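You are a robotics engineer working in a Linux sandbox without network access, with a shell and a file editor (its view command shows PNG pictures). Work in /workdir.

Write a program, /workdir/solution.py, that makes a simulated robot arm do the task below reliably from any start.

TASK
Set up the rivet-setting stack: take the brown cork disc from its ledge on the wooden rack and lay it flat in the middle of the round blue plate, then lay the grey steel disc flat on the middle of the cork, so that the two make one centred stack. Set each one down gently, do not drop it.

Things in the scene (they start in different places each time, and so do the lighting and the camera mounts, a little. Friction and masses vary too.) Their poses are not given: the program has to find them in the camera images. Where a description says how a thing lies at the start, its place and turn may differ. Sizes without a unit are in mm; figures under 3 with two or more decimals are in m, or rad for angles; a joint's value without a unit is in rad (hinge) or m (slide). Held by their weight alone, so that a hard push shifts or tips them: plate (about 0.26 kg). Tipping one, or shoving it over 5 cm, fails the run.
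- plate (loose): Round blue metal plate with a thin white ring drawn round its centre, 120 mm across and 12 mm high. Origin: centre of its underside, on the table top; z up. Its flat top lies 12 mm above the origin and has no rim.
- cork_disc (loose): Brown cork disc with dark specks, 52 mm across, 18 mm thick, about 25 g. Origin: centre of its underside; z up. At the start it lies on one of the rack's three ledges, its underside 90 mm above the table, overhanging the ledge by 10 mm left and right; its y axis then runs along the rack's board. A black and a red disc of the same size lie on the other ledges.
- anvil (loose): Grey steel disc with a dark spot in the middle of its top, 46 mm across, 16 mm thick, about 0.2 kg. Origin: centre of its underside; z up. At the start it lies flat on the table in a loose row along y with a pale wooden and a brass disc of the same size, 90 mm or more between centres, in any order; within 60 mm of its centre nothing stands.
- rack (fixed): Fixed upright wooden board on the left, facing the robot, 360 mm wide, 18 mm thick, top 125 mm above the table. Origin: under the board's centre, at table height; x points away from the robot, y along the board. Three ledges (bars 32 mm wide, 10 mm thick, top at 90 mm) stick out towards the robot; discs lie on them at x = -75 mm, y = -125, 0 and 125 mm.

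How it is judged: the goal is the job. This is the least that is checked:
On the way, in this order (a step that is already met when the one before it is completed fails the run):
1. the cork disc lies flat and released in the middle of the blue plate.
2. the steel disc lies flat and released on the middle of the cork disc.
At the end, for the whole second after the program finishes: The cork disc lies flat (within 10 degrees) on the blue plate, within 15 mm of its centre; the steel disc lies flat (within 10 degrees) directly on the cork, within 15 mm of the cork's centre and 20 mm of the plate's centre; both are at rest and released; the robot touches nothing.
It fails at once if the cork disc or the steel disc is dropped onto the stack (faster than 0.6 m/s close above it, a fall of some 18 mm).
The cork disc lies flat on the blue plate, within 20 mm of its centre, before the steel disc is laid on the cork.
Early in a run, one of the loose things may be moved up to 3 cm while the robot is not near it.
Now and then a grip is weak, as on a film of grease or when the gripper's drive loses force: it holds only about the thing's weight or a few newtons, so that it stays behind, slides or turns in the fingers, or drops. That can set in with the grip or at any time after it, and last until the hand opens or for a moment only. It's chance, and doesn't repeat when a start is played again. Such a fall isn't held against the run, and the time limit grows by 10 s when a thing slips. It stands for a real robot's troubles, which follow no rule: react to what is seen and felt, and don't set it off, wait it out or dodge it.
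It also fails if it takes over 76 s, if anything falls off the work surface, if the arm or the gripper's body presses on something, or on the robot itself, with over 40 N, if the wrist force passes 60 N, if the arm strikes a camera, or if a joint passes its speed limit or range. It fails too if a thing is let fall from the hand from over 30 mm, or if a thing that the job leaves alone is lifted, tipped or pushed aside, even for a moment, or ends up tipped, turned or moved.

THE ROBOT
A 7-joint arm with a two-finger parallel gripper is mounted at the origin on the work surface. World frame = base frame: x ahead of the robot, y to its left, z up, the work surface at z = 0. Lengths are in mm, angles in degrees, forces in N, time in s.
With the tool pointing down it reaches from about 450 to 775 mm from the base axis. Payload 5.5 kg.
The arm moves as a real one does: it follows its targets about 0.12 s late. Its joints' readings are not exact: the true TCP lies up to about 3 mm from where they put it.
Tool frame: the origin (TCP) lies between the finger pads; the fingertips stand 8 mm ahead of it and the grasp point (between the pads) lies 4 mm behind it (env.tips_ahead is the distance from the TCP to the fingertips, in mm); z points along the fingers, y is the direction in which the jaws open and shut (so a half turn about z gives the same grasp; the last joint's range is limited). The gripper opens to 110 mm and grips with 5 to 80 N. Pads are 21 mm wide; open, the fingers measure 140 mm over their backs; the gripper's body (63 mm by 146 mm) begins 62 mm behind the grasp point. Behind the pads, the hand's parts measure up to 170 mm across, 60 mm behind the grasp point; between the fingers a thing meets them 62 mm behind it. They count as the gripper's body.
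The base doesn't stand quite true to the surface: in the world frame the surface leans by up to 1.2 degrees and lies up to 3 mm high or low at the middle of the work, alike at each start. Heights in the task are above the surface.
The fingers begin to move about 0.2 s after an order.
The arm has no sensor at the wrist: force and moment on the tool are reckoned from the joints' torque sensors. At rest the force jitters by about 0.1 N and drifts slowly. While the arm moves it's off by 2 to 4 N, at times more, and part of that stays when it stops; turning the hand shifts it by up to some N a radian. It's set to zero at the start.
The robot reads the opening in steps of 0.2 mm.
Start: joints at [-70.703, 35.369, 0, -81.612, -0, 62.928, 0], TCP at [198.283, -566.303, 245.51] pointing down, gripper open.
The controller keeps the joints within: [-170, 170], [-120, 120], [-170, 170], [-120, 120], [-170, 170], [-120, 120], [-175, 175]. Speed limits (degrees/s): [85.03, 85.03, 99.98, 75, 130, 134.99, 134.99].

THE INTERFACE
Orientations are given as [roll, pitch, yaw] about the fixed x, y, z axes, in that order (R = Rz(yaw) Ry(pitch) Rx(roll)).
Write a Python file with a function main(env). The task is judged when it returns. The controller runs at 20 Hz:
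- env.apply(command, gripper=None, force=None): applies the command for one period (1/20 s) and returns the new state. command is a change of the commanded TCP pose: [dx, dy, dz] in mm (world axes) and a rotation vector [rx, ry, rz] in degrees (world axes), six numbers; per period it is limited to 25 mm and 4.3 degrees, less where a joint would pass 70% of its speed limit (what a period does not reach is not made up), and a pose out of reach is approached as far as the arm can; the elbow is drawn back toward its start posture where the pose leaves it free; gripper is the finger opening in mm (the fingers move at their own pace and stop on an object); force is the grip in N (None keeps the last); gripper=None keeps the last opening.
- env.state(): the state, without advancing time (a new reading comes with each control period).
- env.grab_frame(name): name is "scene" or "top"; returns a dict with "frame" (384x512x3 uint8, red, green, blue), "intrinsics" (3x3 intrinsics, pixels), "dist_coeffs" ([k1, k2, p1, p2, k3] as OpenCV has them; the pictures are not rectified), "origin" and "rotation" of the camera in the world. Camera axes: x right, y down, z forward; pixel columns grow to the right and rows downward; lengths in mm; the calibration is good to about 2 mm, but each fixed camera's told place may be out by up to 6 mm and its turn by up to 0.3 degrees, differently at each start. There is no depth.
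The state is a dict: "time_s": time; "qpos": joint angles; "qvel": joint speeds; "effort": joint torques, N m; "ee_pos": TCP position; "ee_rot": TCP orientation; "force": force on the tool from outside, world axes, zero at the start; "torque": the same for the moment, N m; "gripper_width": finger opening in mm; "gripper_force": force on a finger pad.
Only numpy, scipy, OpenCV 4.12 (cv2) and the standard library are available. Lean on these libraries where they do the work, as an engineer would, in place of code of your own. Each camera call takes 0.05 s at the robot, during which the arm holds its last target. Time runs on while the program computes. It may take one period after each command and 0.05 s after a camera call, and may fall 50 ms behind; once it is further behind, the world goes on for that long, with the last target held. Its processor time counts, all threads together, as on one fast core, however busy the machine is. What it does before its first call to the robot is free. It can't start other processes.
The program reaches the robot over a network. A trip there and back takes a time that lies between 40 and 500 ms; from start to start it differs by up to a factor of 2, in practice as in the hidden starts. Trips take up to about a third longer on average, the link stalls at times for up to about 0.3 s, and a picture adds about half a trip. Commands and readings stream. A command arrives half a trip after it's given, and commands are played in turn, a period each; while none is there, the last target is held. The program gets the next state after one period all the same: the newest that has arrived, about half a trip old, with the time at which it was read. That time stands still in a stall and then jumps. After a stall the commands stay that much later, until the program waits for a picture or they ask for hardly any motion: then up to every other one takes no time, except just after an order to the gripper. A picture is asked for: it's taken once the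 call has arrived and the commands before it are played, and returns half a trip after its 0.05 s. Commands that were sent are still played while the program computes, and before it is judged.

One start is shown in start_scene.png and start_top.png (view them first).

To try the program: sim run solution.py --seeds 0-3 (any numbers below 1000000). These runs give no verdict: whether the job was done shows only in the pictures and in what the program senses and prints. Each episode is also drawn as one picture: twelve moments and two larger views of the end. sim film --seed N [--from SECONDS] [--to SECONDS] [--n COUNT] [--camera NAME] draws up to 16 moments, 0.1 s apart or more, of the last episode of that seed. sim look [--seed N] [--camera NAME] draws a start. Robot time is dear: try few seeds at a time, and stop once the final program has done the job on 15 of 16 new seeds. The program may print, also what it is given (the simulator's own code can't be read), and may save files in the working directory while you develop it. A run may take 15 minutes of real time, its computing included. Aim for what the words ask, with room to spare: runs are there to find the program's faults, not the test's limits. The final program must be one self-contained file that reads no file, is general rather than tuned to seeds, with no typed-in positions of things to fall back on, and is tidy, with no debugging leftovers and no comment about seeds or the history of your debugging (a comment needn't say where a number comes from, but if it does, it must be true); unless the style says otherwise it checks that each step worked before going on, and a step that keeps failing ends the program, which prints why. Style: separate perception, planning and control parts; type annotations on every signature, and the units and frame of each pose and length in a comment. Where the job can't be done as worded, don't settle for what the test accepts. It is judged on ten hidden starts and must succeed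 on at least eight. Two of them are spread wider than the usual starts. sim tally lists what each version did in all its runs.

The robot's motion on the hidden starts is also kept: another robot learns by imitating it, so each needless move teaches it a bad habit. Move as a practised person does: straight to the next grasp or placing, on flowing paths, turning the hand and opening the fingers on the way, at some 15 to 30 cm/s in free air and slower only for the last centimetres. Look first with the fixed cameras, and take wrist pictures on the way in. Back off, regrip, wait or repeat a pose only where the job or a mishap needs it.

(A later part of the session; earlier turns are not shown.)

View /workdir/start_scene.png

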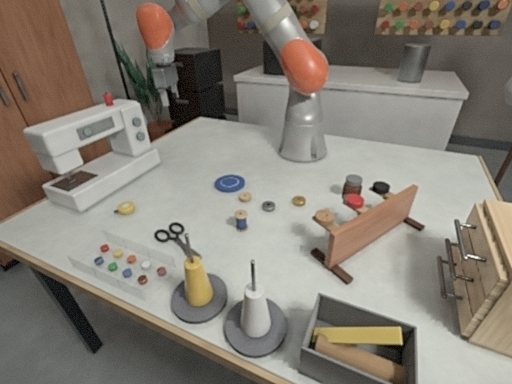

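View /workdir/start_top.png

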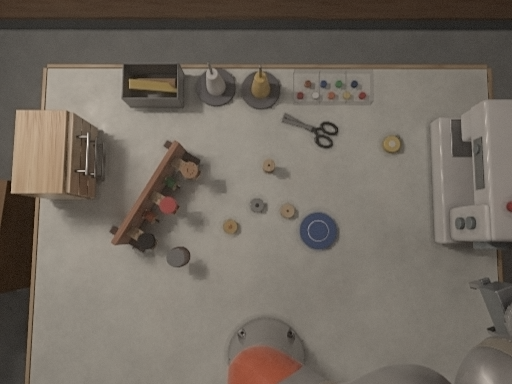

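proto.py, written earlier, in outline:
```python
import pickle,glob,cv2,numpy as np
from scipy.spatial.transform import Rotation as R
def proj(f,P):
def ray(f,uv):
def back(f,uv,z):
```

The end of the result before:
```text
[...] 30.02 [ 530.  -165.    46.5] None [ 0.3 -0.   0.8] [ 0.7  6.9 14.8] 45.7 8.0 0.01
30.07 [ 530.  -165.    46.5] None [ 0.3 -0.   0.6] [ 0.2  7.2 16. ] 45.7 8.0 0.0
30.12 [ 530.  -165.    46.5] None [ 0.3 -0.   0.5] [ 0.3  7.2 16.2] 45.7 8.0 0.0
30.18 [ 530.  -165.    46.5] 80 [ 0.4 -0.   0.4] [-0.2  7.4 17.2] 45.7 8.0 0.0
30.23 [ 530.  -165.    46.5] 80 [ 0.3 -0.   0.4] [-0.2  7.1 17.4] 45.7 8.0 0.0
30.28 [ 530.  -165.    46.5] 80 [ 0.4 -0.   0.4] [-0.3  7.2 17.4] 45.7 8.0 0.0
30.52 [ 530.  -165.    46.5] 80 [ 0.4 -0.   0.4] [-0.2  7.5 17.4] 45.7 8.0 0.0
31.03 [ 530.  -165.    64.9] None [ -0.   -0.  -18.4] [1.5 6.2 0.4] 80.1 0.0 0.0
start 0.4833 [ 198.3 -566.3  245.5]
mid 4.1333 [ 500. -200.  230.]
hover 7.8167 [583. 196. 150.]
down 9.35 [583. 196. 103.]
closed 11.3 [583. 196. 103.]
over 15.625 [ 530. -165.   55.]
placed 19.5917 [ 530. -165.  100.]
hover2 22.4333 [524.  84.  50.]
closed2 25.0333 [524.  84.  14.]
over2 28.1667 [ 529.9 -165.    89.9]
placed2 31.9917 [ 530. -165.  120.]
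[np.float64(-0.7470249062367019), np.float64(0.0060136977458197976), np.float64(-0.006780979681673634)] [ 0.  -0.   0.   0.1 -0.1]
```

```bash
cd /workdir; cat > handfit.py <<'E'
import pickle,cv2,numpy as np,itertools
from proto import *
from scipy.optimize import minimize
from scipy.ndimage import map_coordinates
L,F=pickle.load(open('data/explore.pkl','rb'))
names=[n for n in F if n not in('start','mid')]
G={}
for n in names:
    g=cv2.GaussianBlur(F[n][1]['frame'].astype(np.float32).mean(2),(0,0),.6)/200
    G[n]=(cv2.Sobel(g,-1,1,0)/8,cv2.Sobel(g,-1,0,1)/8)
def outline(n,p):
    hx,hy,z0,z1,fx,fi,fo,du,dv=p
    _,f,s=F[n];Rm=R.from_euler('xyz',s['ee_rot'],degrees=True).as_matrix();w=s['gripper_width']/2
    boxes=[((-hx,hx),(-hy,hy),(z0,z1))]+[((-fx,fx),(k*(w+fi),k*(w+fo)),(z0,8)) for k in(1,-1)]
    H=[cv2.convexHull((proj(f,s['ee_pos']+np.array(list(itertools.product(*b)))@Rm.T)+[du,dv]).astype(np.float32))[:,0] for b in boxes]
    P=[];N=[]
    for i,h in enumerate(H):
        for a,b in zip(h,np.roll(h,-1,0)):
            l=np.linalg.norm(b-a)
            for t in np.linspace(.1,.9,8):
                q=a+(b-a)*t
                if i==0 or cv2.pointPolygonTest(H[0],tuple(map(float,q)),True)<-1: P.append(q);N.append([(b-a)[1],-(b-a)[0]])
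    return np.array(P),np.array(N)
def sc(p):
    t=0
    for n in names:
        P,N=outline(n,p);l=np.linalg.norm(N,axis=1)
        g=sum(map_coordinates(G[n][k],P.T[::-1],order=3,prefilter=False)*N[:,k]/l for k in(0,1))
        t+=(np.tanh(abs(g)/.08)*l).sum()/l.sum()
    return -t/len(names)
p=np.array([25,73,-72,-144,10.5,0,13,0,0.])
r=minimize(sc,p,method='Nelder-Mead',options=dict(initial_simplex=np.vstack([p,p+np.diag([2,2,3,3,1,1,1,.7,.7])]),maxfev=900,xatol=.05,fatol=1e-4));print(r.x.round(2),r.fun,sc(p))
ims=[]
for n in names:
    _,f,s=F[n];u,v=proj(f,s['ee_pos']).round().astype(int)
    im=cv2.resize(f['frame'][v-55:v+15,u-40:u+40,::-1],None,fx=7,fy=7,interpolation=cv2.INTER_CUBIC)
    for q in outline(n,r.x)[0]: cv2.circle(im,tuple(((q-[u-40,v-55]+.5)*7-.5).round().astype(int)),2,(0,255,0),-1)
    ims.append(im)
cv2.imwrite('pics/a.png',np.vstack([np.hstack(ims[i:i+3]) for i in (0,3,6)]))
E
python3 handfit.py
```

View /workdir/pics/a.png

```text
[  22.9    70.06  -68.29 -135.34    8.28    0.73   12.17   -0.3     1.68] -0.671467661857605 -0.4392069
```

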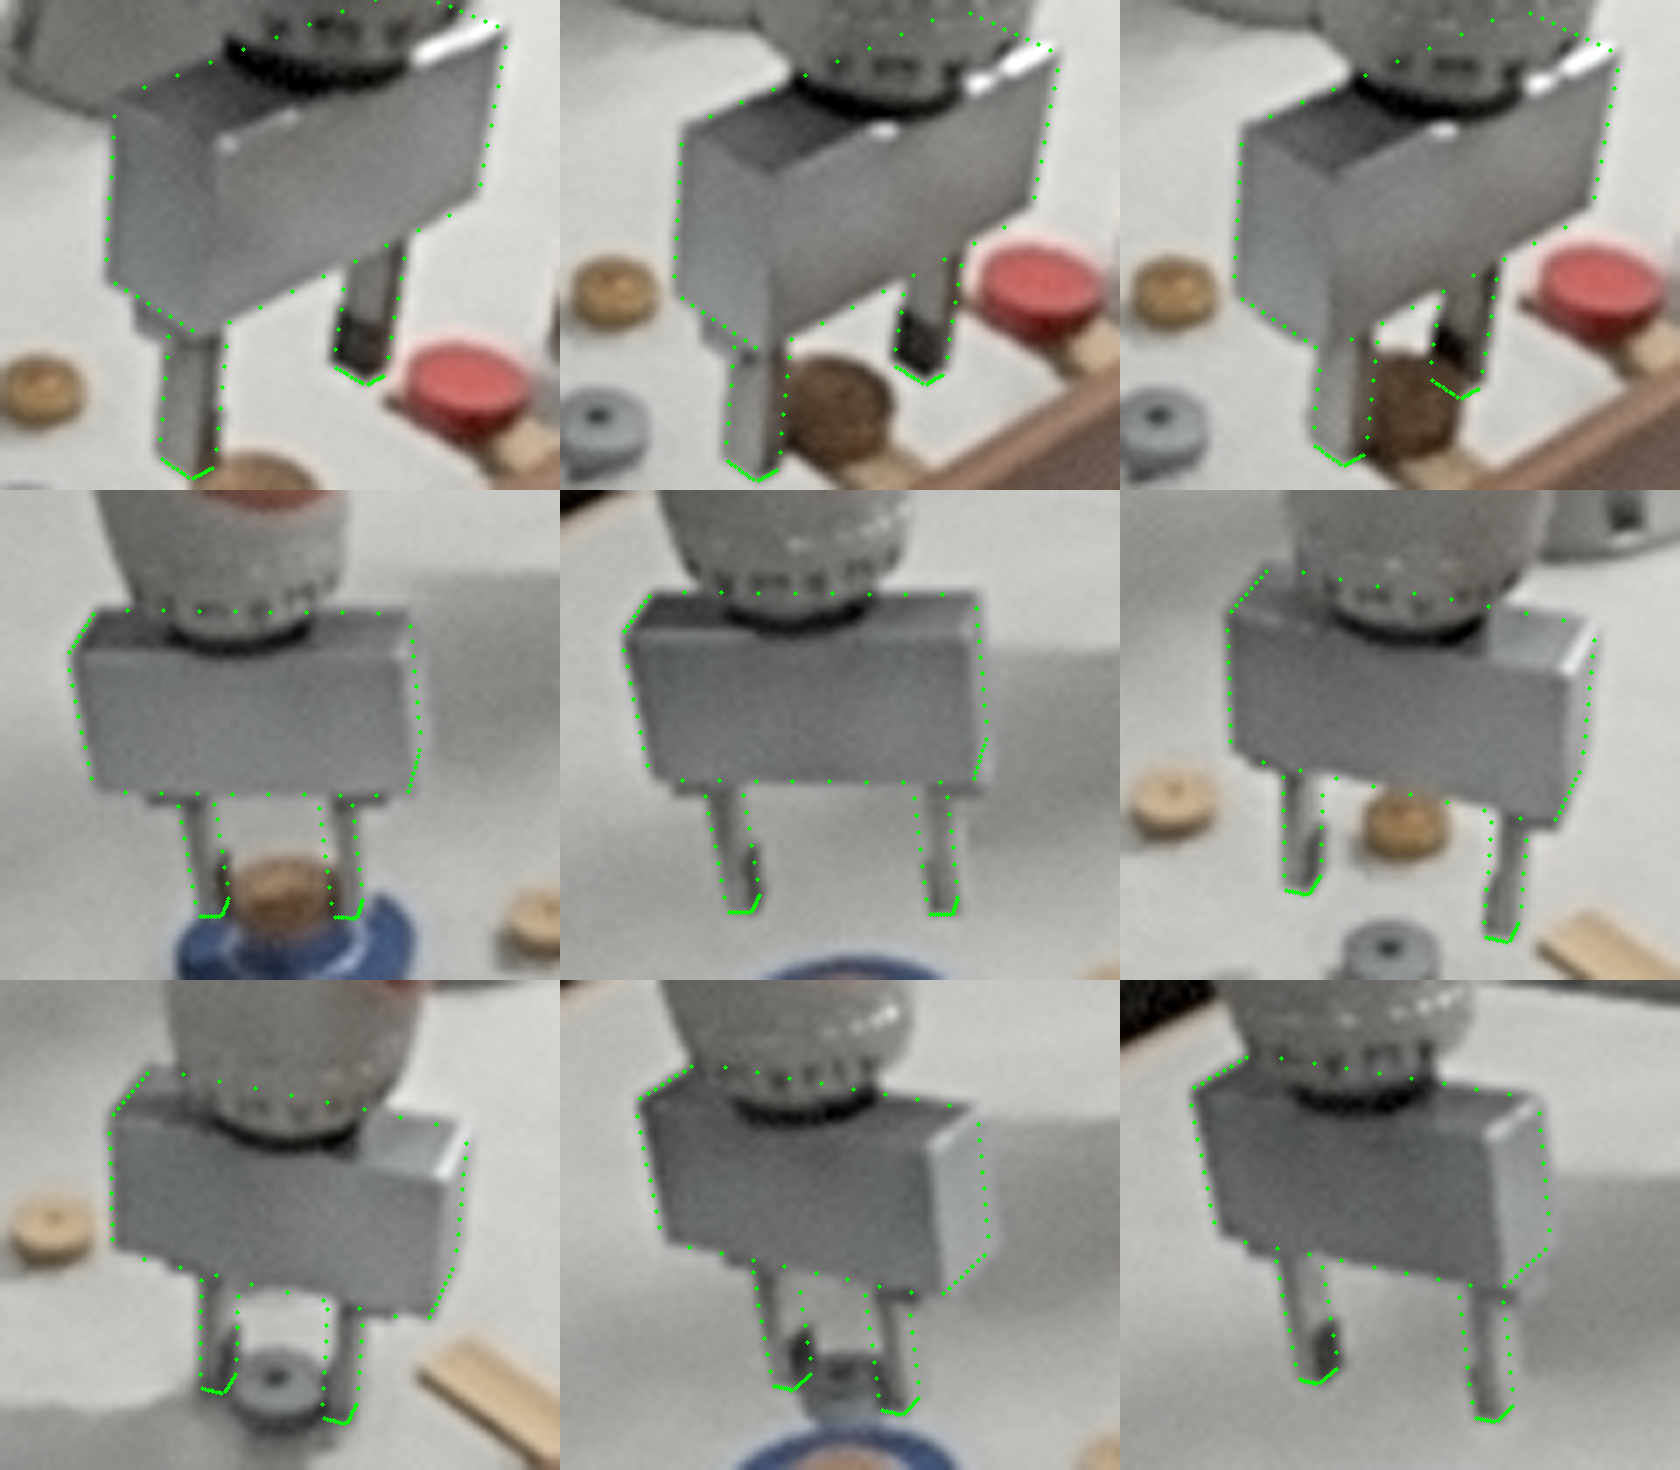

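```bash
cd /workdir; cat > solution.py <<'E'
"""Stack the cork disc on the blue plate, and the steel disc on the cork.

Units: mm, degrees, N, s; px in pictures. Positions are in the world (robot base) frame
unless a comment says otherwise. A "z" is a world coordinate, a "height" is measured up
from the work surface. The hand always points down, so its pose is [x, y, z, yaw].
"""
from __future__ import annotations

import itertools
from dataclasses import dataclass
from typing import Any, Callable, Optional

import cv2
import numpy as np
from scipy.ndimage import maximum_filter, uniform_filter1d
from scipy.optimize import least_squares
from scipy.spatial.distance import cdist
from scipy.spatial.transform import Rotation

Array = np.ndarray
State = dict[str, Any]


# ======================================================================================
# The cell and the things in it
# ======================================================================================

class Failure(Exception):
    """The job can't go on; the message says why."""


class Slip(Exception):
    """The disc is not, or no longer, between the fingers."""


@dataclass(frozen=True)
class Disc:
    name: str
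    radius: float  # mm
    thickness: float  # mm
    tint: int  # +1 warm, -1 blue, 0 grey
    grip: float = 0.0  # N; light, so that the pads give way when the disc is set down


PLATE = Disc("plate", 60.0, 12.0, -1)
CORK = Disc("cork disc", 26.0, 18.0, +1, grip=8.0)
STEEL = Disc("steel disc", 23.0, 16.0, 0, grip=14.0)
RED = Disc("red disc", 26.0, 18.0, +1)
SPOT_RADIUS = 5.5  # mm, the dark spot on the steel disc

# mm, rack frame (x away from the robot, y along the board, heights above the surface)
BOARD_HALF_WIDTH, BOARD_HEIGHT = 180.0, 125.0
LEDGE_X, LEDGE_YS, LEDGE_HEIGHT, LEDGE_END_X = -75.0, (-125.0, 0.0, 125.0), 90.0, -110.0

# z = a + b x + c y (mm), measured by touching the surface with the fingertips
SURFACE = np.array([-0.75, 0.0060, -0.0068])

SHOULDER_Z, UPPER_ARM, FOREARM, WRIST_TO_TCP = 360.0, 420.0, 400.0, 275.5  # mm
REACH = (420.0, 805.0)  # mm from the base axis, hand pointing down near the surface
TIPS_AHEAD = 8.0  # mm, from the TCP to the fingertips


def surface_z(xy: Array) -> Array:
    """World z (mm) of the work surface under world points xy (..., 2) (mm)."""
    return SURFACE[0] + xy @ SURFACE[1:]


def at_height(xy: Array, height: float) -> Array:
    """World points (..., 3) (mm) that lie `height` mm above the surface at xy (..., 2)."""
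    return np.concatenate([xy, (surface_z(xy) + height)[..., None]], axis=-1)


def heading(angle: float | Array) -> Array:
    """Unit vectors (..., 2) at `angle` degrees from the x axis."""
    return np.stack([np.cos(np.radians(angle)), np.sin(np.radians(angle))], axis=-1)


def azimuth(xy: Array) -> float:
    """Direction (degrees) of a world point (mm) as seen from the base axis."""
    return float(np.degrees(np.arctan2(xy[1], xy[0])))


def distance(a: Array, b: Array) -> float:
    """Horizontal distance (mm) between two world points (mm)."""
    return float(np.linalg.norm(a[:2] - b[:2]))


def circle(count: int) -> Array:
    """`count` points (count, 2) spread evenly round the unit circle."""
    return heading(np.arange(count) * 360.0 / count)


@dataclass(frozen=True)
class Rack:
    origin: Array  # world xy, mm
    yaw: float  # degrees, of the rack's x axis in the world

    def to_world(self, xy: Array) -> Array:
        """World xy (mm) of rack-frame points (..., 2) (mm)."""
        return self.origin + xy @ heading(np.array([self.yaw, self.yaw + 90.0]))

    def on_ledge(self, xy: Array) -> bool:
        """Whether a disc centred on world xy (mm) would rest on a ledge."""
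        x, y = heading(np.array([self.yaw, self.yaw + 90.0])) @ (xy - self.origin)
        return LEDGE_END_X < x < 0.0 and min(abs(y - ledge) for ledge in LEDGE_YS) < 16.0

    def footprint(self) -> Array:
        """World xy points (n, 2) (mm) on the board, the ledges and the discs on them."""
        parts = [np.linspace([-9.0, -BOARD_HALF_WIDTH], [-9.0, BOARD_HALF_WIDTH], 37)]
        for y in LEDGE_YS:
            parts.append([LEDGE_X, y] + CORK.radius * circle(16))
            parts += [np.linspace([0.0, y + side], [LEDGE_END_X, y + side], 12)
                      for side in (-16.0, 16.0)]
        return self.to_world(np.vstack(parts))


# ======================================================================================
# Perception
# ======================================================================================

class Camera:
    """A fixed camera, with a correction to its told pose."""

    def __init__(self, shot: dict[str, Any]) -> None:
        self.intrinsics = np.asarray(shot["intrinsics"], float)  # px
        self.distortion = np.asarray(shot["dist_coeffs"], float)
        self.told_origin = np.asarray(shot["origin"], float)  # world, mm
        self.told_axes = Rotation.from_euler("xyz", shot["rotation"], degrees=True)
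        self.correct(np.zeros(6))

    def correct(self, error: Array) -> None:
        """Offset the told pose by a shift (mm) and a rotation vector (degrees), world axes."""
        self.origin = self.told_origin + error[:3]
        self.axes = (Rotation.from_rotvec(error[3:], degrees=True) * self.told_axes).as_matrix()

    def project(self, points: Array) -> Array:
        """Pixels (..., 2) of world points (..., 3) (mm)."""
        local = ((points - self.origin) @ self.axes).reshape(-1, 1, 3)
        pixels, _ = cv2.projectPoints(local, np.zeros(3), np.zeros(3),
                                      self.intrinsics, self.distortion)
        return pixels.reshape(*points.shape[:-1], 2)

    def locate(self, pixels: Array, height: float) -> Array:
        """World xy (..., 2) (mm) where the pixels' rays are `height` mm above the surface."""
        flat = cv2.undistortPoints(pixels.reshape(-1, 1, 2).astype(float),
                                   self.intrinsics, self.distortion)[:, 0]
        rays = np.c_[flat, np.ones(len(flat))] @ self.axes.T
        above = self.origin[2] - surface_z(self.origin[:2]) - height
        lengths = above / (rays[:, :2] @ SURFACE[1:] - rays[:, 2])
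        return (self.origin[:2] + rays[:, :2] * lengths[:, None]).reshape(pixels.shape)

    def scale(self, point: Array) -> float:
        """Magnification (px per mm) at a world point (mm)."""
        return float(self.intrinsics[0, 0] / ((point - self.origin) @ self.axes[:, 2]))


@dataclass(frozen=True)
class Sighting:
    """A disc as seen by one camera; its place follows that camera's calibration."""
    camera: Camera
    disc: Disc
    pixel: Array  # px, centre of the disc's top
    height: float  # mm, of the disc's underside above the surface

    @property
    def xy(self) -> Array:
        """World xy (mm) of the disc's centre."""
        return self.camera.locate(self.pixel, self.height + self.disc.thickness)


def sample(image: Array, pixels: Array) -> Array:
    """Interpolated values of an image at pixels (..., n, 2)."""
    grid = pixels.reshape(-1, pixels.shape[-2], 2).astype(np.float32)
    values = cv2.remap(image, grid, None, cv2.INTER_LINEAR, borderMode=cv2.BORDER_REPLICATE)
    return values.reshape(pixels.shape[:-1] + image.shape[2:])


def best_shift(score: Callable[[Array], Array], reach: float) -> tuple[Array, float]:
    """The image shift (px) within `reach` px that scores best, and its score."""
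    best, value = np.zeros(2), 0.0
    for span, step in ((np.ceil(reach), 1.0), (0.8, 0.2)):
        ticks = np.arange(-span, span + step / 2, step)
        shifts = best + np.stack(np.meshgrid(ticks, ticks), axis=-1).reshape(-1, 2)
        scores = score(shifts)
        best, value = shifts[np.argmax(scores)], float(scores.max())
    return best, value


class Picture:
    """One frame, balanced so that the table is 1 in every colour."""

    MIN_SCORE = {PLATE: 0.35, CORK: 0.45, RED: 0.45, STEEL: 0.45}

    def __init__(self, camera: Camera, frame: Array, state: State) -> None:
        self.camera, self.state = camera, state
        table = np.linspace(*REACH, 12)[:, None, None] * heading(np.linspace(-40, 40, 24))
        image = frame.astype(np.float32)
        white = np.median(sample(image, camera.project(at_height(table, 0.0))), axis=(0, 1))
        red, green, blue = cv2.split(cv2.GaussianBlur(image / white, (3, 3), 0.5))
        self.luma = (red + green + blue) / 3
        self.warmth = red - blue
        self.redness = red - 2 * green + blue
        self.luma_slope, self.warmth_slope = (
            cv2.merge([cv2.Sobel(channel, -1, *order, scale=1 / 8) for order in ((1, 0), (0, 1))])
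            for channel in (self.luma, self.warmth))

    def read(self, channel: Array, xy: Array, height: float) -> Array:
        """A channel's values at world xy (..., n, 2) (mm), `height` mm above the surface."""
        return sample(channel, self.camera.project(at_height(xy, height)))

    def in_view(self, height: float) -> Array:
        """Mask of the pixels that show reachable space, `height` mm up, clear of the arm."""
        arc = heading(np.linspace(-75.0, 75.0, 31))
        border = np.vstack([(REACH[0] - 40.0) * arc, (REACH[1] + 20.0) * arc[::-1]])
        mask = np.zeros(self.luma.shape, np.uint8)
        cv2.fillPoly(mask, [self.camera.project(at_height(border, height)).astype(np.int32)], 1)
        swing, lean = self.state["qpos"][:2]
        rise, out = UPPER_ARM * heading(lean)
        tcp = np.asarray(self.state["ee_pos"])
        joints = [np.array([0.0, 0.0, SHOULDER_Z]), np.r_[out * heading(swing), SHOULDER_Z + rise],
                  tcp + [0.0, 0.0, WRIST_TO_TCP], tcp + [0.0, 0.0, 70.0]]
        for start, end in zip(joints, joints[1:]):
            for point in np.linspace(start, end, 10):
                cv2.circle(mask, self.camera.project(point).astype(int).tolist(),
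                           int(95.0 * self.camera.scale(point)), 0, -1)
        return mask.astype(bool)

    def disc_score(self, disc: Disc, xy: Array, height: float) -> Callable[[Array], Array]:
        """Scores image shifts (n, 2) (px) of a disc lying at world xy (mm), `height` mm up."""
        top = height + disc.thickness
        rim = xy + disc.radius * circle(36)
        upper, lower = (self.camera.project(at_height(rim, h)) for h in (top, height))
        centre = self.camera.project(at_height(xy, top))
        normals = (np.roll(upper, -1, axis=0) - np.roll(upper, 1, axis=0)) @ [[0, -1], [1, 0]]
        normals *= np.sign(np.sum(normals * (upper - centre), axis=1, keepdims=True))
        normals /= np.linalg.norm(normals, axis=1, keepdims=True)
        outline = np.where(np.sum((lower - upper) * normals, 1, keepdims=True) > 0, lower, upper)
        face = centre + (upper[::3] - centre) * 0.65
        spot = centre + (upper[::9] - centre) * 0.3 * SPOT_RADIUS / disc.radius

        def score(shifts: Array) -> Array:
            shifts = shifts[:, None]
            edge = np.abs(np.sum(sample(self.luma_slope, outline + shifts) * normals, axis=-1))
            warmth = sample(self.warmth, face + shifts)
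            if disc.tint:
                fading = -np.sum(sample(self.warmth_slope, outline + shifts) * normals, axis=-1)
                support = np.tanh(disc.tint * fading / 0.08 + edge / 0.4).mean(axis=1)
                return support * np.clip(disc.tint * warmth / 0.08, 0.0, 1.0).mean(axis=1)
            shade = np.percentile(sample(self.luma, face + shifts), 15, axis=1) + 1e-3
            darkness = np.clip(1 - sample(self.luma, spot + shifts).mean(axis=1) / shade, 0, 1)
            grey = np.clip((0.15 - np.abs(warmth)) / 0.07, 0.0, 1.0).mean(axis=1)
            return grey * (0.6 * np.tanh(edge / 0.05).mean(axis=1) + darkness)

        return score

    def fit(self, disc: Disc, xy: Array, height: float, reach: float) -> tuple[Sighting, float]:
        """The best match of a disc within about `reach` mm of world xy (mm), and its score."""
        for span in (reach * self.camera.scale(at_height(xy, height)), 0.0):
            shift, score = best_shift(self.disc_score(disc, xy, height), span)
            pixel = self.camera.project(at_height(xy, height + disc.thickness)) + shift
            seen = Sighting(self.camera, disc, pixel, height)
            xy = seen.xy
        return seen, score

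    def find_near(self, disc: Disc, xy: Array, height: float, reach: float) -> Optional[Sighting]:
        """Like `fit`, but None unless the match is convincing."""
        seen, score = self.fit(disc, xy, height, reach)
        return seen if score > self.MIN_SCORE[disc] and distance(seen.xy, xy) < 1.5 * reach else None

    def find_among(self, disc: Disc, height: float, response: Array) -> Optional[Sighting]:
        """The best convincing match of a disc at the highest peaks of a response image."""
        response = response * self.in_view(height + disc.thickness)
        rows, columns = np.nonzero((response == maximum_filter(response, 9)) & (response > 0.02))
        peaks = np.c_[columns, rows][np.argsort(-response[rows, columns])[:6]]
        fits = [self.fit(disc, self.camera.locate(peak, height + disc.thickness), height, 8.0)
                for peak in peaks]
        seen, score = max(fits, key=lambda fit: fit[1], default=(None, 0.0))
        return seen if score > self.MIN_SCORE[disc] else None

    def spots(self) -> Array:
        """Response image: small dark spots with even, grey surroundings."""
        ring = np.zeros((11, 11), np.uint8)
        cv2.circle(ring, (5, 5), 4, 1)
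        grey = np.abs(cv2.blur(self.warmth, (9, 9))) < 0.1
        return (cv2.erode(self.luma, ring) - self.luma) * grey

    def clutter(self, centre: Array, ignored: float) -> Array:
        """World xy (n, 2) (mm) of coloured or black things, beyond `ignored` mm of `centre`."""
        ticks = np.arange(-130.0, 131.0, 4.0)
        grid = centre + np.stack(np.meshgrid(ticks, ticks), axis=-1)
        busy = ((np.abs(self.read(self.warmth, grid, 12.0)) > 0.13)
                | (self.read(self.luma, grid, 12.0) < 0.3))
        return grid[busy & (np.linalg.norm(grid - centre, axis=-1) > ignored)]

    def find_hand(self) -> Optional[tuple[Array, Array]]:
        """A world point (mm) on the hand as the joints tell it, and the pixel it is seen at."""
        tcp, gap = np.asarray(self.state["ee_pos"]), self.state["gripper_width"] / 2
        turn = Rotation.from_euler("xyz", self.state["ee_rot"], degrees=True)
        # The body and the fingers as they look: x, y and z ranges, mm, tool frame.
        boxes = [((-23, 23), (-70, 70), (-135.5, -68.5))]
        boxes += [((-8.5, 8.5), (side * (gap + 1), side * (gap + 12)), (-60, TIPS_AHEAD))
                  for side in (-1, 1)]
        points, normals = [], []
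        for box in boxes:
            corners = self.camera.project(tcp + turn.apply(list(itertools.product(*box))))
            hull = cv2.convexHull(corners.astype(np.float32))[:, 0]
            for start, end in zip(hull, np.roll(hull, -1, axis=0)):
                length = np.linalg.norm(end - start)
                along = np.linspace(start, end, int(length / 1.5) + 2)[1:-1]
                points += list(along)
                normals += [(end - start) @ [[0, -1], [1, 0]] / length] * len(along)
        outline, across = np.array(points), np.array(normals)

        def score(shifts: Array) -> Array:
            slopes = np.sum(sample(self.luma_slope, outline + shifts[:, None]) * across, axis=-1)
            return np.tanh(np.abs(slopes) / 0.08).mean(axis=1)

        shift, value = best_shift(score, 5.0)
        middle = tcp + [0.0, 0.0, 70.0]
        return (middle, self.camera.project(middle) + shift) if value > 0.4 else None


def find_rack(top: Picture, red: Sighting) -> tuple[Rack, Array]:
    """The rack, found by turning its model about the red disc, and the cork's world xy (mm)."""
    yaws = azimuth(red.xy) + np.arange(-80.0, 81.0, 2.0)
    axes = heading(np.stack([yaws, yaws + 90.0], axis=1))
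    board = np.linspace([0.0, 10.0 - BOARD_HALF_WIDTH], [0.0, BOARD_HALF_WIDTH - 10.0], 14)
    face = 0.7 * CORK.radius * circle(6)
    candidates = []
    for red_y, black_y, cork_y in itertools.permutations(LEDGE_YS):
        def read(channel: Array, points: Array, height: float) -> Array:
            world = red.xy + (points - [LEDGE_X, red_y]) @ axes
            return top.read(channel, world, height).mean(axis=1)

        disc_top = LEDGE_HEIGHT + CORK.thickness
        scores = (2 * read(top.warmth, board, BOARD_HEIGHT)
                  - read(top.warmth, board + [22.0, 0.0], BOARD_HEIGHT)
                  + read(top.warmth, face + [LEDGE_X, cork_y], disc_top)
                  + 0.7 * (1 - read(top.luma, face + [LEDGE_X, black_y], disc_top)))
        best = int(np.argmax(scores))
        rack = Rack(red.xy - np.array([LEDGE_X, red_y]) @ axes[best], float(yaws[best]))
        candidates.append((scores[best], rack, rack.to_world(np.array([LEDGE_X, cork_y]))))
    score, rack, cork_xy = max(candidates, key=lambda candidate: candidate[0])
    if score < 0.6:
        raise Failure("the rack can't be made out in the top picture")
    return rack, cork_xy


class World:
    """What is known of the scene: the cameras, the rack and the last sighting of each disc."""

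    MOVE_REACH = 40.0  # mm, how far from its last place a disc is looked for

    def __init__(self, top_shot: dict[str, Any], scene_shot: dict[str, Any], state: State) -> None:
        self.cameras = {"top": Camera(top_shot), "scene": Camera(scene_shot)}
        self.first = top = self.picture("top", top_shot, state)
        scene = self.picture("scene", scene_shot, state)
        red = self.require(RED, top.find_among(RED, LEDGE_HEIGHT, cv2.blur(top.redness, (11, 11))))
        self.rack, cork_xy = find_rack(top, red)
        self.seen = {
            PLATE: self.require(PLATE, top.find_among(PLATE, 0.0, -cv2.blur(top.warmth, (35, 35)))),
            CORK: self.require(CORK, top.find_near(CORK, cork_xy, LEDGE_HEIGHT, 20.0)),
            STEEL: self.require(STEEL, top.find_among(STEEL, 0.0, top.spots()))}
        pairs = [(seen, scene.find_near(seen.disc, seen.xy, seen.height, 22.0))
                 for seen in (red, self.seen[CORK], self.seen[PLATE])]
        self.pairs = [(seen, other) for seen, other in pairs if other]
        self.hands: list[tuple[Array, Array]] = []
        self.calibrate()

    @staticmethod
    def require(disc: Disc, seen: Optional[Sighting]) -> Sighting:
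        if seen is None:
            raise Failure(f"the {disc.name} can't be found in the top picture")
        return seen

    def picture(self, name: str, shot: dict[str, Any], state: State) -> Picture:
        return Picture(self.cameras[name], shot["frame"], state)

    def xy(self, disc: Disc) -> Array:
        """World xy (mm) of a disc's centre."""
        return self.seen[disc].xy

    def calibrate(self) -> None:
        """Correct both cameras to agree with each other and with the sightings of the hand."""
        spread = np.tile([3.0] * 3 + [0.15] * 3, 2)  # mm and degrees, of the told poses

        def residuals(errors: Array) -> Array:
            for camera, error in zip(self.cameras.values(), (errors * spread).reshape(2, 6)):
                camera.correct(error)
            marks = [(at_height(top.xy, top.height + top.disc.thickness), scene.pixel)
                     for top, scene in self.pairs] + self.hands
            misses = [(self.cameras["scene"].project(point) - pixel) / 0.4 for point, pixel in marks]
            return np.concatenate([errors, *misses])

        residuals(least_squares(residuals, np.zeros(12), loss="soft_l1", f_scale=2.0, max_nfev=4).x)

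    def calibrate_on_hand(self, scene: Picture) -> None:
        hand = scene.find_hand()
        if hand:
            self.hands.append(hand)
            self.calibrate()

    def expect(self, disc: Disc, xy: Array, height: float) -> None:
        """Note that a disc was left at world xy (mm), its underside `height` mm up."""
        camera = self.cameras["top"]
        pixel = camera.project(at_height(xy, height + disc.thickness))
        self.seen[disc] = Sighting(camera, disc, pixel, height)

    def track(self, picture: Picture, disc: Disc, reach: float = MOVE_REACH) -> bool:
        """Look for a disc within `reach` mm of its last place; say whether it was seen."""
        last = self.seen[disc]
        if picture.camera is self.cameras["top"]:
            pixel = picture.camera.project(at_height(last.xy, last.height + disc.thickness))
            if not sample(picture.in_view(last.height).astype(np.float32), pixel[None])[0]:
                return False
        seen = picture.find_near(disc, last.xy, last.height, reach)
        if seen is None:
            return False
        # The scene camera judges range poorly, so it only overrules a clear difference.
        if picture.camera is self.cameras["top"] or distance(seen.xy, last.xy) > 5.0:
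            self.seen[disc] = seen
        return True

    def support(self, disc: Disc, xy: Array) -> float:
        """Height (mm) of the underside of a disc that lies at world xy (mm), maybe leaning."""
        height = 0.0
        for base in (PLATE, CORK) if disc is STEEL else (PLATE, STEEL):
            seen = self.seen[base]
            overhang = max(distance(xy, seen.xy) - base.radius, 0.0)
            if overhang < disc.radius - 2.0 and seen.height < LEDGE_HEIGHT:
                step = max(seen.height + base.thickness - height, 0.0)
                height += step * disc.radius / (disc.radius + overhang)
        return height

    def search(self, top: Picture, disc: Disc) -> bool:
        """Look everywhere in view for a disc that has fallen; say whether it was found."""
        if disc is CORK:
            gained = np.clip(top.warmth, 0.0, 0.3) - np.clip(self.first.warmth, 0.0, 0.3)
            seen = top.find_among(CORK, 0.0, cv2.blur(gained, (13, 13)) - 0.04)
        else:
            seen = top.find_among(STEEL, 0.0, top.spots())
        if seen is None:
            return False
        height = self.support(disc, seen.xy)
        xy = top.camera.locate(seen.pixel, height + disc.thickness)
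        self.seen[disc] = top.fit(disc, xy, height, 4.0)[0]
        return True

    def clutter(self, disc: Disc) -> Array:
        """World xy (n, 2) (mm) of the low things round a disc that the fingers must miss."""
        seen, plate = self.seen[disc], self.seen[PLATE]
        points = self.first.clutter(seen.xy, disc.radius + 8.0)
        parts = [points]
        for other in self.seen.values():
            if other.disc is not disc and other.height + other.disc.thickness > seen.height + 1.0:
                parts.append(other.xy + other.disc.radius * circle(48))
        return np.vstack(parts)


# ======================================================================================
# Planning
# ======================================================================================

PERIOD = 0.05  # s
CRUISE_SPEED, ACCELERATION = 280.0, 800.0  # mm/s, mm/s^2
YAW_SPEED, ELBOW_SPEED = 55.0, 40.0  # degrees/s
OPENING = 80.0  # mm, between the pads when taking or leaving a disc
TIP_GAP = 5.5  # mm, from a held disc's underside up to the fingertips
CLUTTER_HEIGHT = 55.0  # mm, of the loose things on the table


def tcp_pose(xy: Array, tip_height: float, yaw: float) -> Array:
    """World pose [x, y, z (mm), yaw (degrees)] that has the fingertips `tip_height` mm up."""
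    return np.r_[at_height(xy, tip_height + TIPS_AHEAD), yaw]


def nearest_yaw(yaw: float | Array, xy: Array, start: Array) -> float | Array:
    """The half-turn twin of a yaw (degrees) at world xy that turns the wrist least from `start`."""
    middle = 180.0 + azimuth(xy)  # the last joint is at zero here
    wanted = np.clip(start[3] + azimuth(xy) - azimuth(start), middle - 70.0, middle + 70.0)
    return wanted + (yaw - wanted + 90.0) % 180.0 - 90.0


def clearance(points: Array, yaws: Array, half_size: tuple[float, float]) -> Array:
    """Gap (mm) from points (n, 2) (mm, about the TCP) to a tool-frame rectangle at each yaw."""
    local = heading(np.stack([yaws, yaws + 90.0], axis=1)) @ points.T
    beyond = np.abs(local) - np.array(half_size)[:, None]
    gaps = np.linalg.norm(np.maximum(beyond, 0.0), axis=1) + np.minimum(beyond.max(axis=1), 0.0)
    return gaps.min(axis=1, initial=np.inf)


def grasp_yaw(world: World, disc: Disc, start: Array) -> float:
    """World yaw (degrees) for taking a disc: room for the hand first, then little turning."""
    seen = world.seen[disc]
    if seen.height == LEDGE_HEIGHT:
        return float(nearest_yaw(world.rack.yaw, seen.xy, start))
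    yaws = nearest_yaw(start[3] + np.arange(0.0, 180.0, 5.0), seen.xy, start)
    fingers = clearance(world.clutter(disc) - seen.xy, yaws, (10.5, OPENING / 2 + 15.0))
    body = clearance(world.rack.footprint() - seen.xy, yaws, (31.5, 73.0))
    room = np.minimum(fingers, body)
    if room.max() < 0.0:
        raise Failure(f"there is no room for the hand round the {disc.name}")
    return float(yaws[np.argmax(np.minimum(room, 20.0) - 0.05 * np.abs(yaws - start[3]))])


def placing_yaw(world: World, xy: Array, start: Array) -> float:
    """The world yaw (degrees) nearest the present one that lets the scene camera see the disc."""
    facing = nearest_yaw(azimuth(world.cameras["scene"].origin[:2] - xy), xy, start)
    return float(np.clip(start[3], facing - 35.0, facing + 35.0))


def ground_track(start: Array, goal: Array) -> Array:
    """Poses (n, 4) from start to goal: a straight line, bowed out if it would near the base."""
    share = np.linspace(0.0, 1.0, 41)[:, None]
    line = start + share * (goal - start)
    radii = np.linalg.norm(line[:, :2], axis=1)
    shortfall = max(min(REACH[0] + 50.0, radii[0], radii[-1]) - radii.min(), 0.0)
    line[:, :2] *= 1 + 4 * share * (1 - share) * shortfall / radii[:, None]
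    return line


def arch(start: Array, goal: Array, rack: Rack, descent: float) -> Array:
    """World poses (n, 4) up from start, over all that is in the way, and down to goal.

    The corners are rounded; the last `descent` mm are straight down.
    """
    track = ground_track(start, goal)
    span = distance(start, goal)
    over_rack = cdist(track[:, :2], rack.footprint()).min() < 60.0
    obstacle = BOARD_HEIGHT if over_rack else CLUTTER_HEIGHT if span > 40.0 else 0.0
    safe_z = float(surface_z(goal[:2])) + obstacle + 25.0 + TIPS_AHEAD
    end_z = max(safe_z, goal[2] + descent + (15.0 if span > 40.0 else 0.0))
    track[:, 2] = np.linspace(max(start[2], end_z), end_z, len(track))
    cut = int(np.clip(40 * 100.0 / max(span, 1.0), 1, 19))  # track points given to a corner
    share = np.linspace(0.0, 1.0, 20)[:, None]

    def corner(end: Array, apex: Array, side: Array, straight: float) -> Array:
        foot = end + [0.0, 0.0, min(straight, apex[2] - end[2]), 0.0]
        return (1 - share) ** 2 * foot + 2 * share * (1 - share) * apex + share ** 2 * side

    return np.vstack([start, corner(start, track[0], track[cut], 22.0), track[cut + 1:-cut - 1],
                      corner(goal, track[-1], track[-cut - 1], descent)[::-1], goal])


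def schedule(path: Array, arrival_speed: float) -> Array:
    """World poses (n, 4), one a period, along a path; it slows to `arrival_speed` (mm/s)."""
    wrist = np.linalg.norm(path[:, :3] + [0.0, 0.0, WRIST_TO_TCP - SHOULDER_Z], axis=1)
    elbow = np.degrees(2 * np.arccos(np.minimum(wrist / (UPPER_ARM + FOREARM), 1.0)))
    # Turning counts as the distance that takes as long, so one speed limit covers all.
    lengths = np.max([np.linalg.norm(np.diff(path[:, :3], axis=0), axis=1),
                      np.abs(np.diff(path[:, 3])) * CRUISE_SPEED / YAW_SPEED,
                      np.abs(np.diff(elbow)) * CRUISE_SPEED / ELBOW_SPEED], axis=0)
    marks = np.r_[0.0, np.cumsum(lengths)]
    travelled, speed = [0.0], 0.0
    while travelled[-1] < marks[-1]:
        left = marks[-1] - travelled[-1]
        speed = min(CRUISE_SPEED, speed + ACCELERATION * PERIOD,
                    arrival_speed + min(5.0 * left, np.sqrt(ACCELERATION * left)))
        travelled.append(travelled[-1] + speed * PERIOD)
    poses = np.stack([np.interp(travelled + travelled[-1:], marks, axis) for axis in path.T], 1)
    return uniform_filter1d(poses, 3, axis=0, mode="nearest")


# ======================================================================================
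# Control
# ======================================================================================

class Arm:
    """Streams poses and gripper orders to the robot, and watches what the hand feels."""

    BLOCKED = 40.0  # N, upward force that ends a move

    def __init__(self, env: Any) -> None:
        self.env = env
        self.state: State = env.state()
        self.pose = np.r_[self.state["ee_pos"], self.state["ee_rot"][2] % 360.0]  # commanded
        self.turn = Rotation.from_euler("xyz", self.state["ee_rot"], degrees=True)
        self.held: Optional[Disc] = None
        self.felt: list[tuple[float, float]] = []  # TCP z (mm), upward force (N); last move

    def step(self, pose: Array, opening: Optional[float] = None,
             grip: Optional[float] = None) -> None:
        """Command a world pose [mm, degrees], and maybe an opening (mm) and a grip (N)."""
        turn = Rotation.from_euler("xyz", [180.0, 0.0, pose[3]], degrees=True)
        change = np.r_[pose[:3] - self.pose[:3], (turn * self.turn.inv()).as_rotvec(degrees=True)]
        self.state = self.env.apply(change, opening, grip)
        self.pose, self.turn = pose, turn

    def wait(self, done: Callable[[], bool], limit: float) -> bool:
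        """Hold the pose until `done`, for at most `limit` s; say whether it came about."""
        for _ in range(round(limit / PERIOD)):
            if done():
                return True
            self.step(self.pose)
        return done()

    def settle(self) -> None:
        """Wait until the readings show the arm at its commanded pose."""
        self.wait(lambda: np.linalg.norm(self.state["ee_pos"] - self.pose[:3]) < 0.7, 0.9)

    def gripping(self, disc: Disc) -> bool:
        return abs(self.state["gripper_width"] - 2 * disc.radius) < 5.0

    def check_grip(self) -> None:
        if self.held and not self.gripping(self.held):
            raise Slip

    def follow(self, poses: Array, opening: Optional[float] = None) -> None:
        """Play world poses (n, 4); brake and raise if the disc is lost or the hand is blocked."""
        self.felt = []
        for pose in poses:
            motion = pose - self.pose
            self.step(pose, opening)
            opening = None
            self.felt.append((self.state["ee_pos"][2], self.state["force"][2]))
            if self.held and not self.gripping(self.held):
                self.brake(motion)
                raise Slip
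            if motion[2] < 0.0 and self.state["force"][2] > self.BLOCKED:
                self.brake(motion)
                return

    def brake(self, motion: Array) -> None:
        """Run out a motion (mm and degrees a period); a descent is taken back at once."""
        rise = max(self.state["ee_pos"][2] - self.pose[2], 0.0)
        for share in (0.75, 0.5, 0.25):
            change = share * motion
            change[2] = max(change[2], min(share * rise / 1.5, 15.0))
            self.step(self.pose + change)

    def touch_down(self, floor_z: float) -> bool:
        """Make sure the held disc bears on something, going no lower than world z `floor_z` (mm)."""
        heights, forces = np.array(self.felt).T
        free = float(np.median(forces[heights > heights.min() + 2.0][-12:]))  # N

        def bearing() -> bool:
            self.check_grip()
            return self.state["force"][2] > free + 3.5

        self.wait(lambda: bearing() or self.state["ee_pos"][2] < self.pose[2] + 0.3, 1.0)
        while not bearing() and self.pose[2] > floor_z:
            self.step(self.pose - [0.0, 0.0, 0.12, 0.0])
        return self.wait(bearing, 0.5)

    def shoot(self, camera: str) -> dict[str, Any]:
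        shot = self.env.grab_frame(camera)
        self.state = self.env.state()
        return shot


# ======================================================================================
# The job
# ======================================================================================

class Job:
    ATTEMPTS = 4  # for each disc
    CENTRED = 7.0  # mm, greatest accepted offset from the centre of the thing below

    def __init__(self, env: Any) -> None:
        self.arm = Arm(env)
        self.world = World(self.arm.shoot("top"), self.arm.shoot("scene"), self.arm.state)

    def log(self, message: str) -> None:
        print(f"{self.arm.state['time_s']:5.1f} s  {message}")

    def look(self, camera: str) -> Picture:
        shot = self.arm.shoot(camera)
        return self.world.picture(camera, shot, self.arm.state)

    def travel(self, goal: Array, descent: float, arrival_speed: float,
               opening: Optional[float] = None) -> None:
        """Arch over to a world pose [mm, degrees]; descent in mm, speed in mm/s, opening in mm."""
        path = arch(self.arm.pose, goal, self.world.rack, descent)
        self.arm.follow(schedule(path, arrival_speed), opening)

    def move(self, goal: Array, arrival_speed: float) -> None:
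        """Go straight to a world pose [mm, degrees], slowing to `arrival_speed` (mm/s)."""
        self.arm.follow(schedule(np.linspace(self.arm.pose, goal, 10), arrival_speed))

    def pick(self, disc: Disc) -> None:
        arm, world = self.arm, self.world
        if not REACH[0] < np.linalg.norm(world.xy(disc)) < REACH[1]:
            raise Failure(f"the {disc.name} is out of reach")
        yaw = grasp_yaw(world, disc, arm.pose)
        tips = world.seen[disc].height + TIP_GAP
        if world.hands:
            self.travel(tcp_pose(world.xy(disc), tips, yaw), 30.0, 25.0, OPENING)
        else:
            # One look on the way in ties the cameras to the hand and shows if the disc has moved.
            self.travel(tcp_pose(world.xy(disc), tips + 50.0, yaw), 0.0, 40.0, OPENING)
            arm.step(arm.pose)
            scene = self.look("scene")
            world.calibrate_on_hand(scene)
            world.track(scene, disc)
            self.travel(tcp_pose(world.xy(disc), tips, yaw), 25.0, 25.0)
        arm.step(arm.pose, 0.0, disc.grip)
        top = self.look("top")
        for other in (PLATE, CORK, STEEL):
            if other is not disc:
                world.track(top, other)
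        arm.wait(lambda: arm.state["gripper_width"] < 2 * disc.radius + 1.5, 1.5)
        arm.held = disc
        arm.check_grip()

    def place(self, disc: Disc, xy: Array, height: float) -> None:
        """Set the held disc down at world xy (mm) on something `height` mm high, and let go."""
        arm = self.arm
        contact = tcp_pose(xy, height + TIP_GAP, placing_yaw(self.world, xy, arm.pose))
        self.travel(contact - [0.0, 0.0, 1.2, 0.0], 25.0, 10.0)
        if not arm.touch_down(contact[2] - TIP_GAP):
            raise Failure(f"nothing is felt under the {disc.name} where it should be set down")
        arm.held = None
        arm.step(arm.pose, OPENING)
        self.world.expect(disc, xy, height)

    def wait_open(self) -> None:
        if not self.arm.wait(lambda: self.arm.state["gripper_width"] > OPENING - 12.0, 2.0):
            raise Failure("the fingers don't open")

    def run(self) -> None:
        raise NotImplementedError


def main(env: Any) -> None:
    try:
        Job(env).run()
    except Failure as failure:
        print(f"Stopped: {failure}.")
E
cat > t1.py <<'E'
import pickle,glob,time,numpy as np,cv2
import solution as S
np.set_printoptions(suppress=True,precision=1,linewidth=200)
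ims=[]
for f in sorted(glob.glob('data/p*.pkl')):
    d=pickle.load(open(f,'rb'));t=time.process_time()
    w=S.World(d['top'],d['scene'],d['s']);t=time.process_time()-t
    print(f'{t:.3f}',round(w.rack.yaw),{k.name:(v.xy,round(w.first.fit(k,v.xy,v.height,3)[1],2)) for k,v in w.seen.items()})
    sc=w.picture('scene',d['scene'],d['s'])
    print('   resid',[b.xy-a.xy for a,b in w.pairs],[round(sc.fit(k,v.xy,v.height,8)[1],2) for k,v in w.seen.items()],sc.fit(S.STEEL,w.xy(S.STEEL),0,8)[0].xy-w.xy(S.STEEL))
    im=cv2.resize(d['top']['frame'][90:310,90:390,::-1],None,fx=3,fy=3,interpolation=cv2.INTER_CUBIC)
    def dots(P,c):
        for q in w.cameras['top'].project(P): cv2.circle(im,tuple(((q-90+.5)*3-.5).round().astype(int)),1,c,-1)
    dots(S.at_height(w.rack.footprint(),100),(255,255,0))
    for k,v in w.seen.items(): dots(S.at_height(v.xy+k.radius*S.circle(16),v.height+k.thickness),(0,255,0))
    dots(S.at_height(w.clutter(S.STEEL),12),(0,0,255))
    y=S.grasp_yaw(w,S.STEEL,np.r_[w.xy(S.PLATE),30,180+w.rack.yaw]);print('   yaw',y)
    dots(S.at_height(w.xy(S.STEEL)+np.linspace(-73,73,20)[:,None]*S.heading(y+90),12),(255,0,255))
    for c in w.cameras.values(): c.correct(np.zeros(6))
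    print('   raw',[b.xy-a.xy for a,b in w.pairs])
    ims.append(im)
cv2.imwrite('pics/a.png',np.vstack([np.hstack(ims[i:i+2]) for i in (0,2)]))
cv2.imwrite('pics/b.png',np.vstack([np.hstack(ims[i:i+2]) for i in (4,6)]))
E
OMP_NUM_THREADS=1 python3 t1.py
```

View /workdir/pics/a.png

```text
0.120 47 {'plate': (array([ 457.5, -248.2]), 0.77), 'cork disc': (array([591.1,  68.6]), 0.51), 'steel disc': (array([451.9,  45.5]), 1.09)}
   resid [array([-0.1, -0. ]), array([-0.3, -0.2]), array([1.1, 0.8])] [0.81, 0.56, 0.61] [-3.8  3.1]
   yaw 226.8721957046704
   raw [array([1.7, 4.2]), array([1.4, 4.3]), array([3.3, 6.6])]
0.115 38 {'plate': (array([ 375.6, -417.3]), 0.68), 'cork disc': (array([512.8, 186.9]), 0.61), 'steel disc': (array([465.8, 135.3]), 1.0)}
   resid [array([-0.5, -0.6]), array([ 0. , -0.2]), array([1.6, 3. ])] [0.7, 0.57, 0.52] [-4.8 -0. ]
   yaw 218.396606392943
   raw [array([-1.8,  4.3]), array([-0.6,  4.1]), array([ 1.9, 14. ])]
0.120 24 {'plate': (array([ 522.2, -355.3]), 0.74), 'cork disc': (array([519.7, 336.1]), 0.6), 'steel disc': (array([422.5,  34.4]), 1.0)}
   resid [array([-4.8, -1.3]), array([-3.9, -1.2]), array([-1.4, -0. ])] [0.73, 0.51, 0.8] [-5.1 -0.5]
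   yaw 203.704387790343
   raw [array([-15.2,  -4.3]), array([-14.8,  -2.9]), array([-12.4,  -5.4])]
0.105 59 {'plate': (array([ 527.6, -150.6]), 0.72), 'cork disc': (array([586.9, 193.6]), 0.63), 'steel disc': (array([530. ,  80.8]), 1.04)}
   resid [array([-2.1,  1.7]), array([-1.7,  3.8]), array([-2. ,  4.5])] [0.56, 0.69, 0.97] [-5.9  3.9]
   yaw 239.2468249839892
   raw [array([ 14.1, -10.5]), array([13.3, -7.7]), array([13.4, -5.4])]
0.108 46 {'plate': (array([ 560.7, -340.2]), 0.78), 'cork disc': (array([531.5, 126.8]), 0.63), 'steel disc': (array([501.5, -57.9]), 0.99)}
   resid [array([-0.8,  0.2]), array([-0.3,  0.3]), array([ 0.8, -0.8])] [0.73, 0.62, 0.52] [ 2.1 -2.1]
   yaw 225.78239620668893
   raw [array([-2.8,  0.7]), array([-1.2,  0.2]), array([ 1.6, -4.1])]
0.124 41 {'plate': (array([ 485.4, -319.8]), 0.53), 'cork disc': (array([611.4, 250.7]), 0.63), 'steel disc': (array([541.5, -74. ]), 0.89)}
   resid [array([-0.5, -0.4]), array([1.2, 0.7]), array([-0.4, -0.7])] [0.7, 0.66, 0.82] [-2.1 -3.4]
   yaw 220.66579210400658
   raw [array([6.3, 3.3]), array([8.3, 4.4]), array([6. , 3.5])]
0.108 40 {'plate': (array([ 406.1, -118.9]), 0.77), 'cork disc': (array([638. , 112.2]), 0.55), 'steel disc': (array([496.4, -16.8]), 1.13)}
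   resid [array([-1. , -0.6]), array([2.6, 1.3]), array([-2.8, -1.1])] [0.75, 0.58, 0.85] [-2.5  0.3]
   yaw 220.3063826119518
   raw [array([-1.7,  4.5]), array([2. , 6.2]), array([-4.3,  3.6])]
0.107 24 {'plate': (array([ 592.4, -317.6]), 0.78), 'cork disc': (array([536. , 166.5]), 0.66), 'steel disc': (array([521.1,  54.6]), 1.19)}
   resid [array([-3.5,  0.8]), array([2.8, 1.1]), array([-0.1, -0.3])] [0.78, 0.57, 1.01] [-0.3  0.6]
   yaw 224.24823852840893
   raw [array([-3.4, -1.8]), array([ 4.1, -1.8]), array([ 3.1, -3.6])]
```

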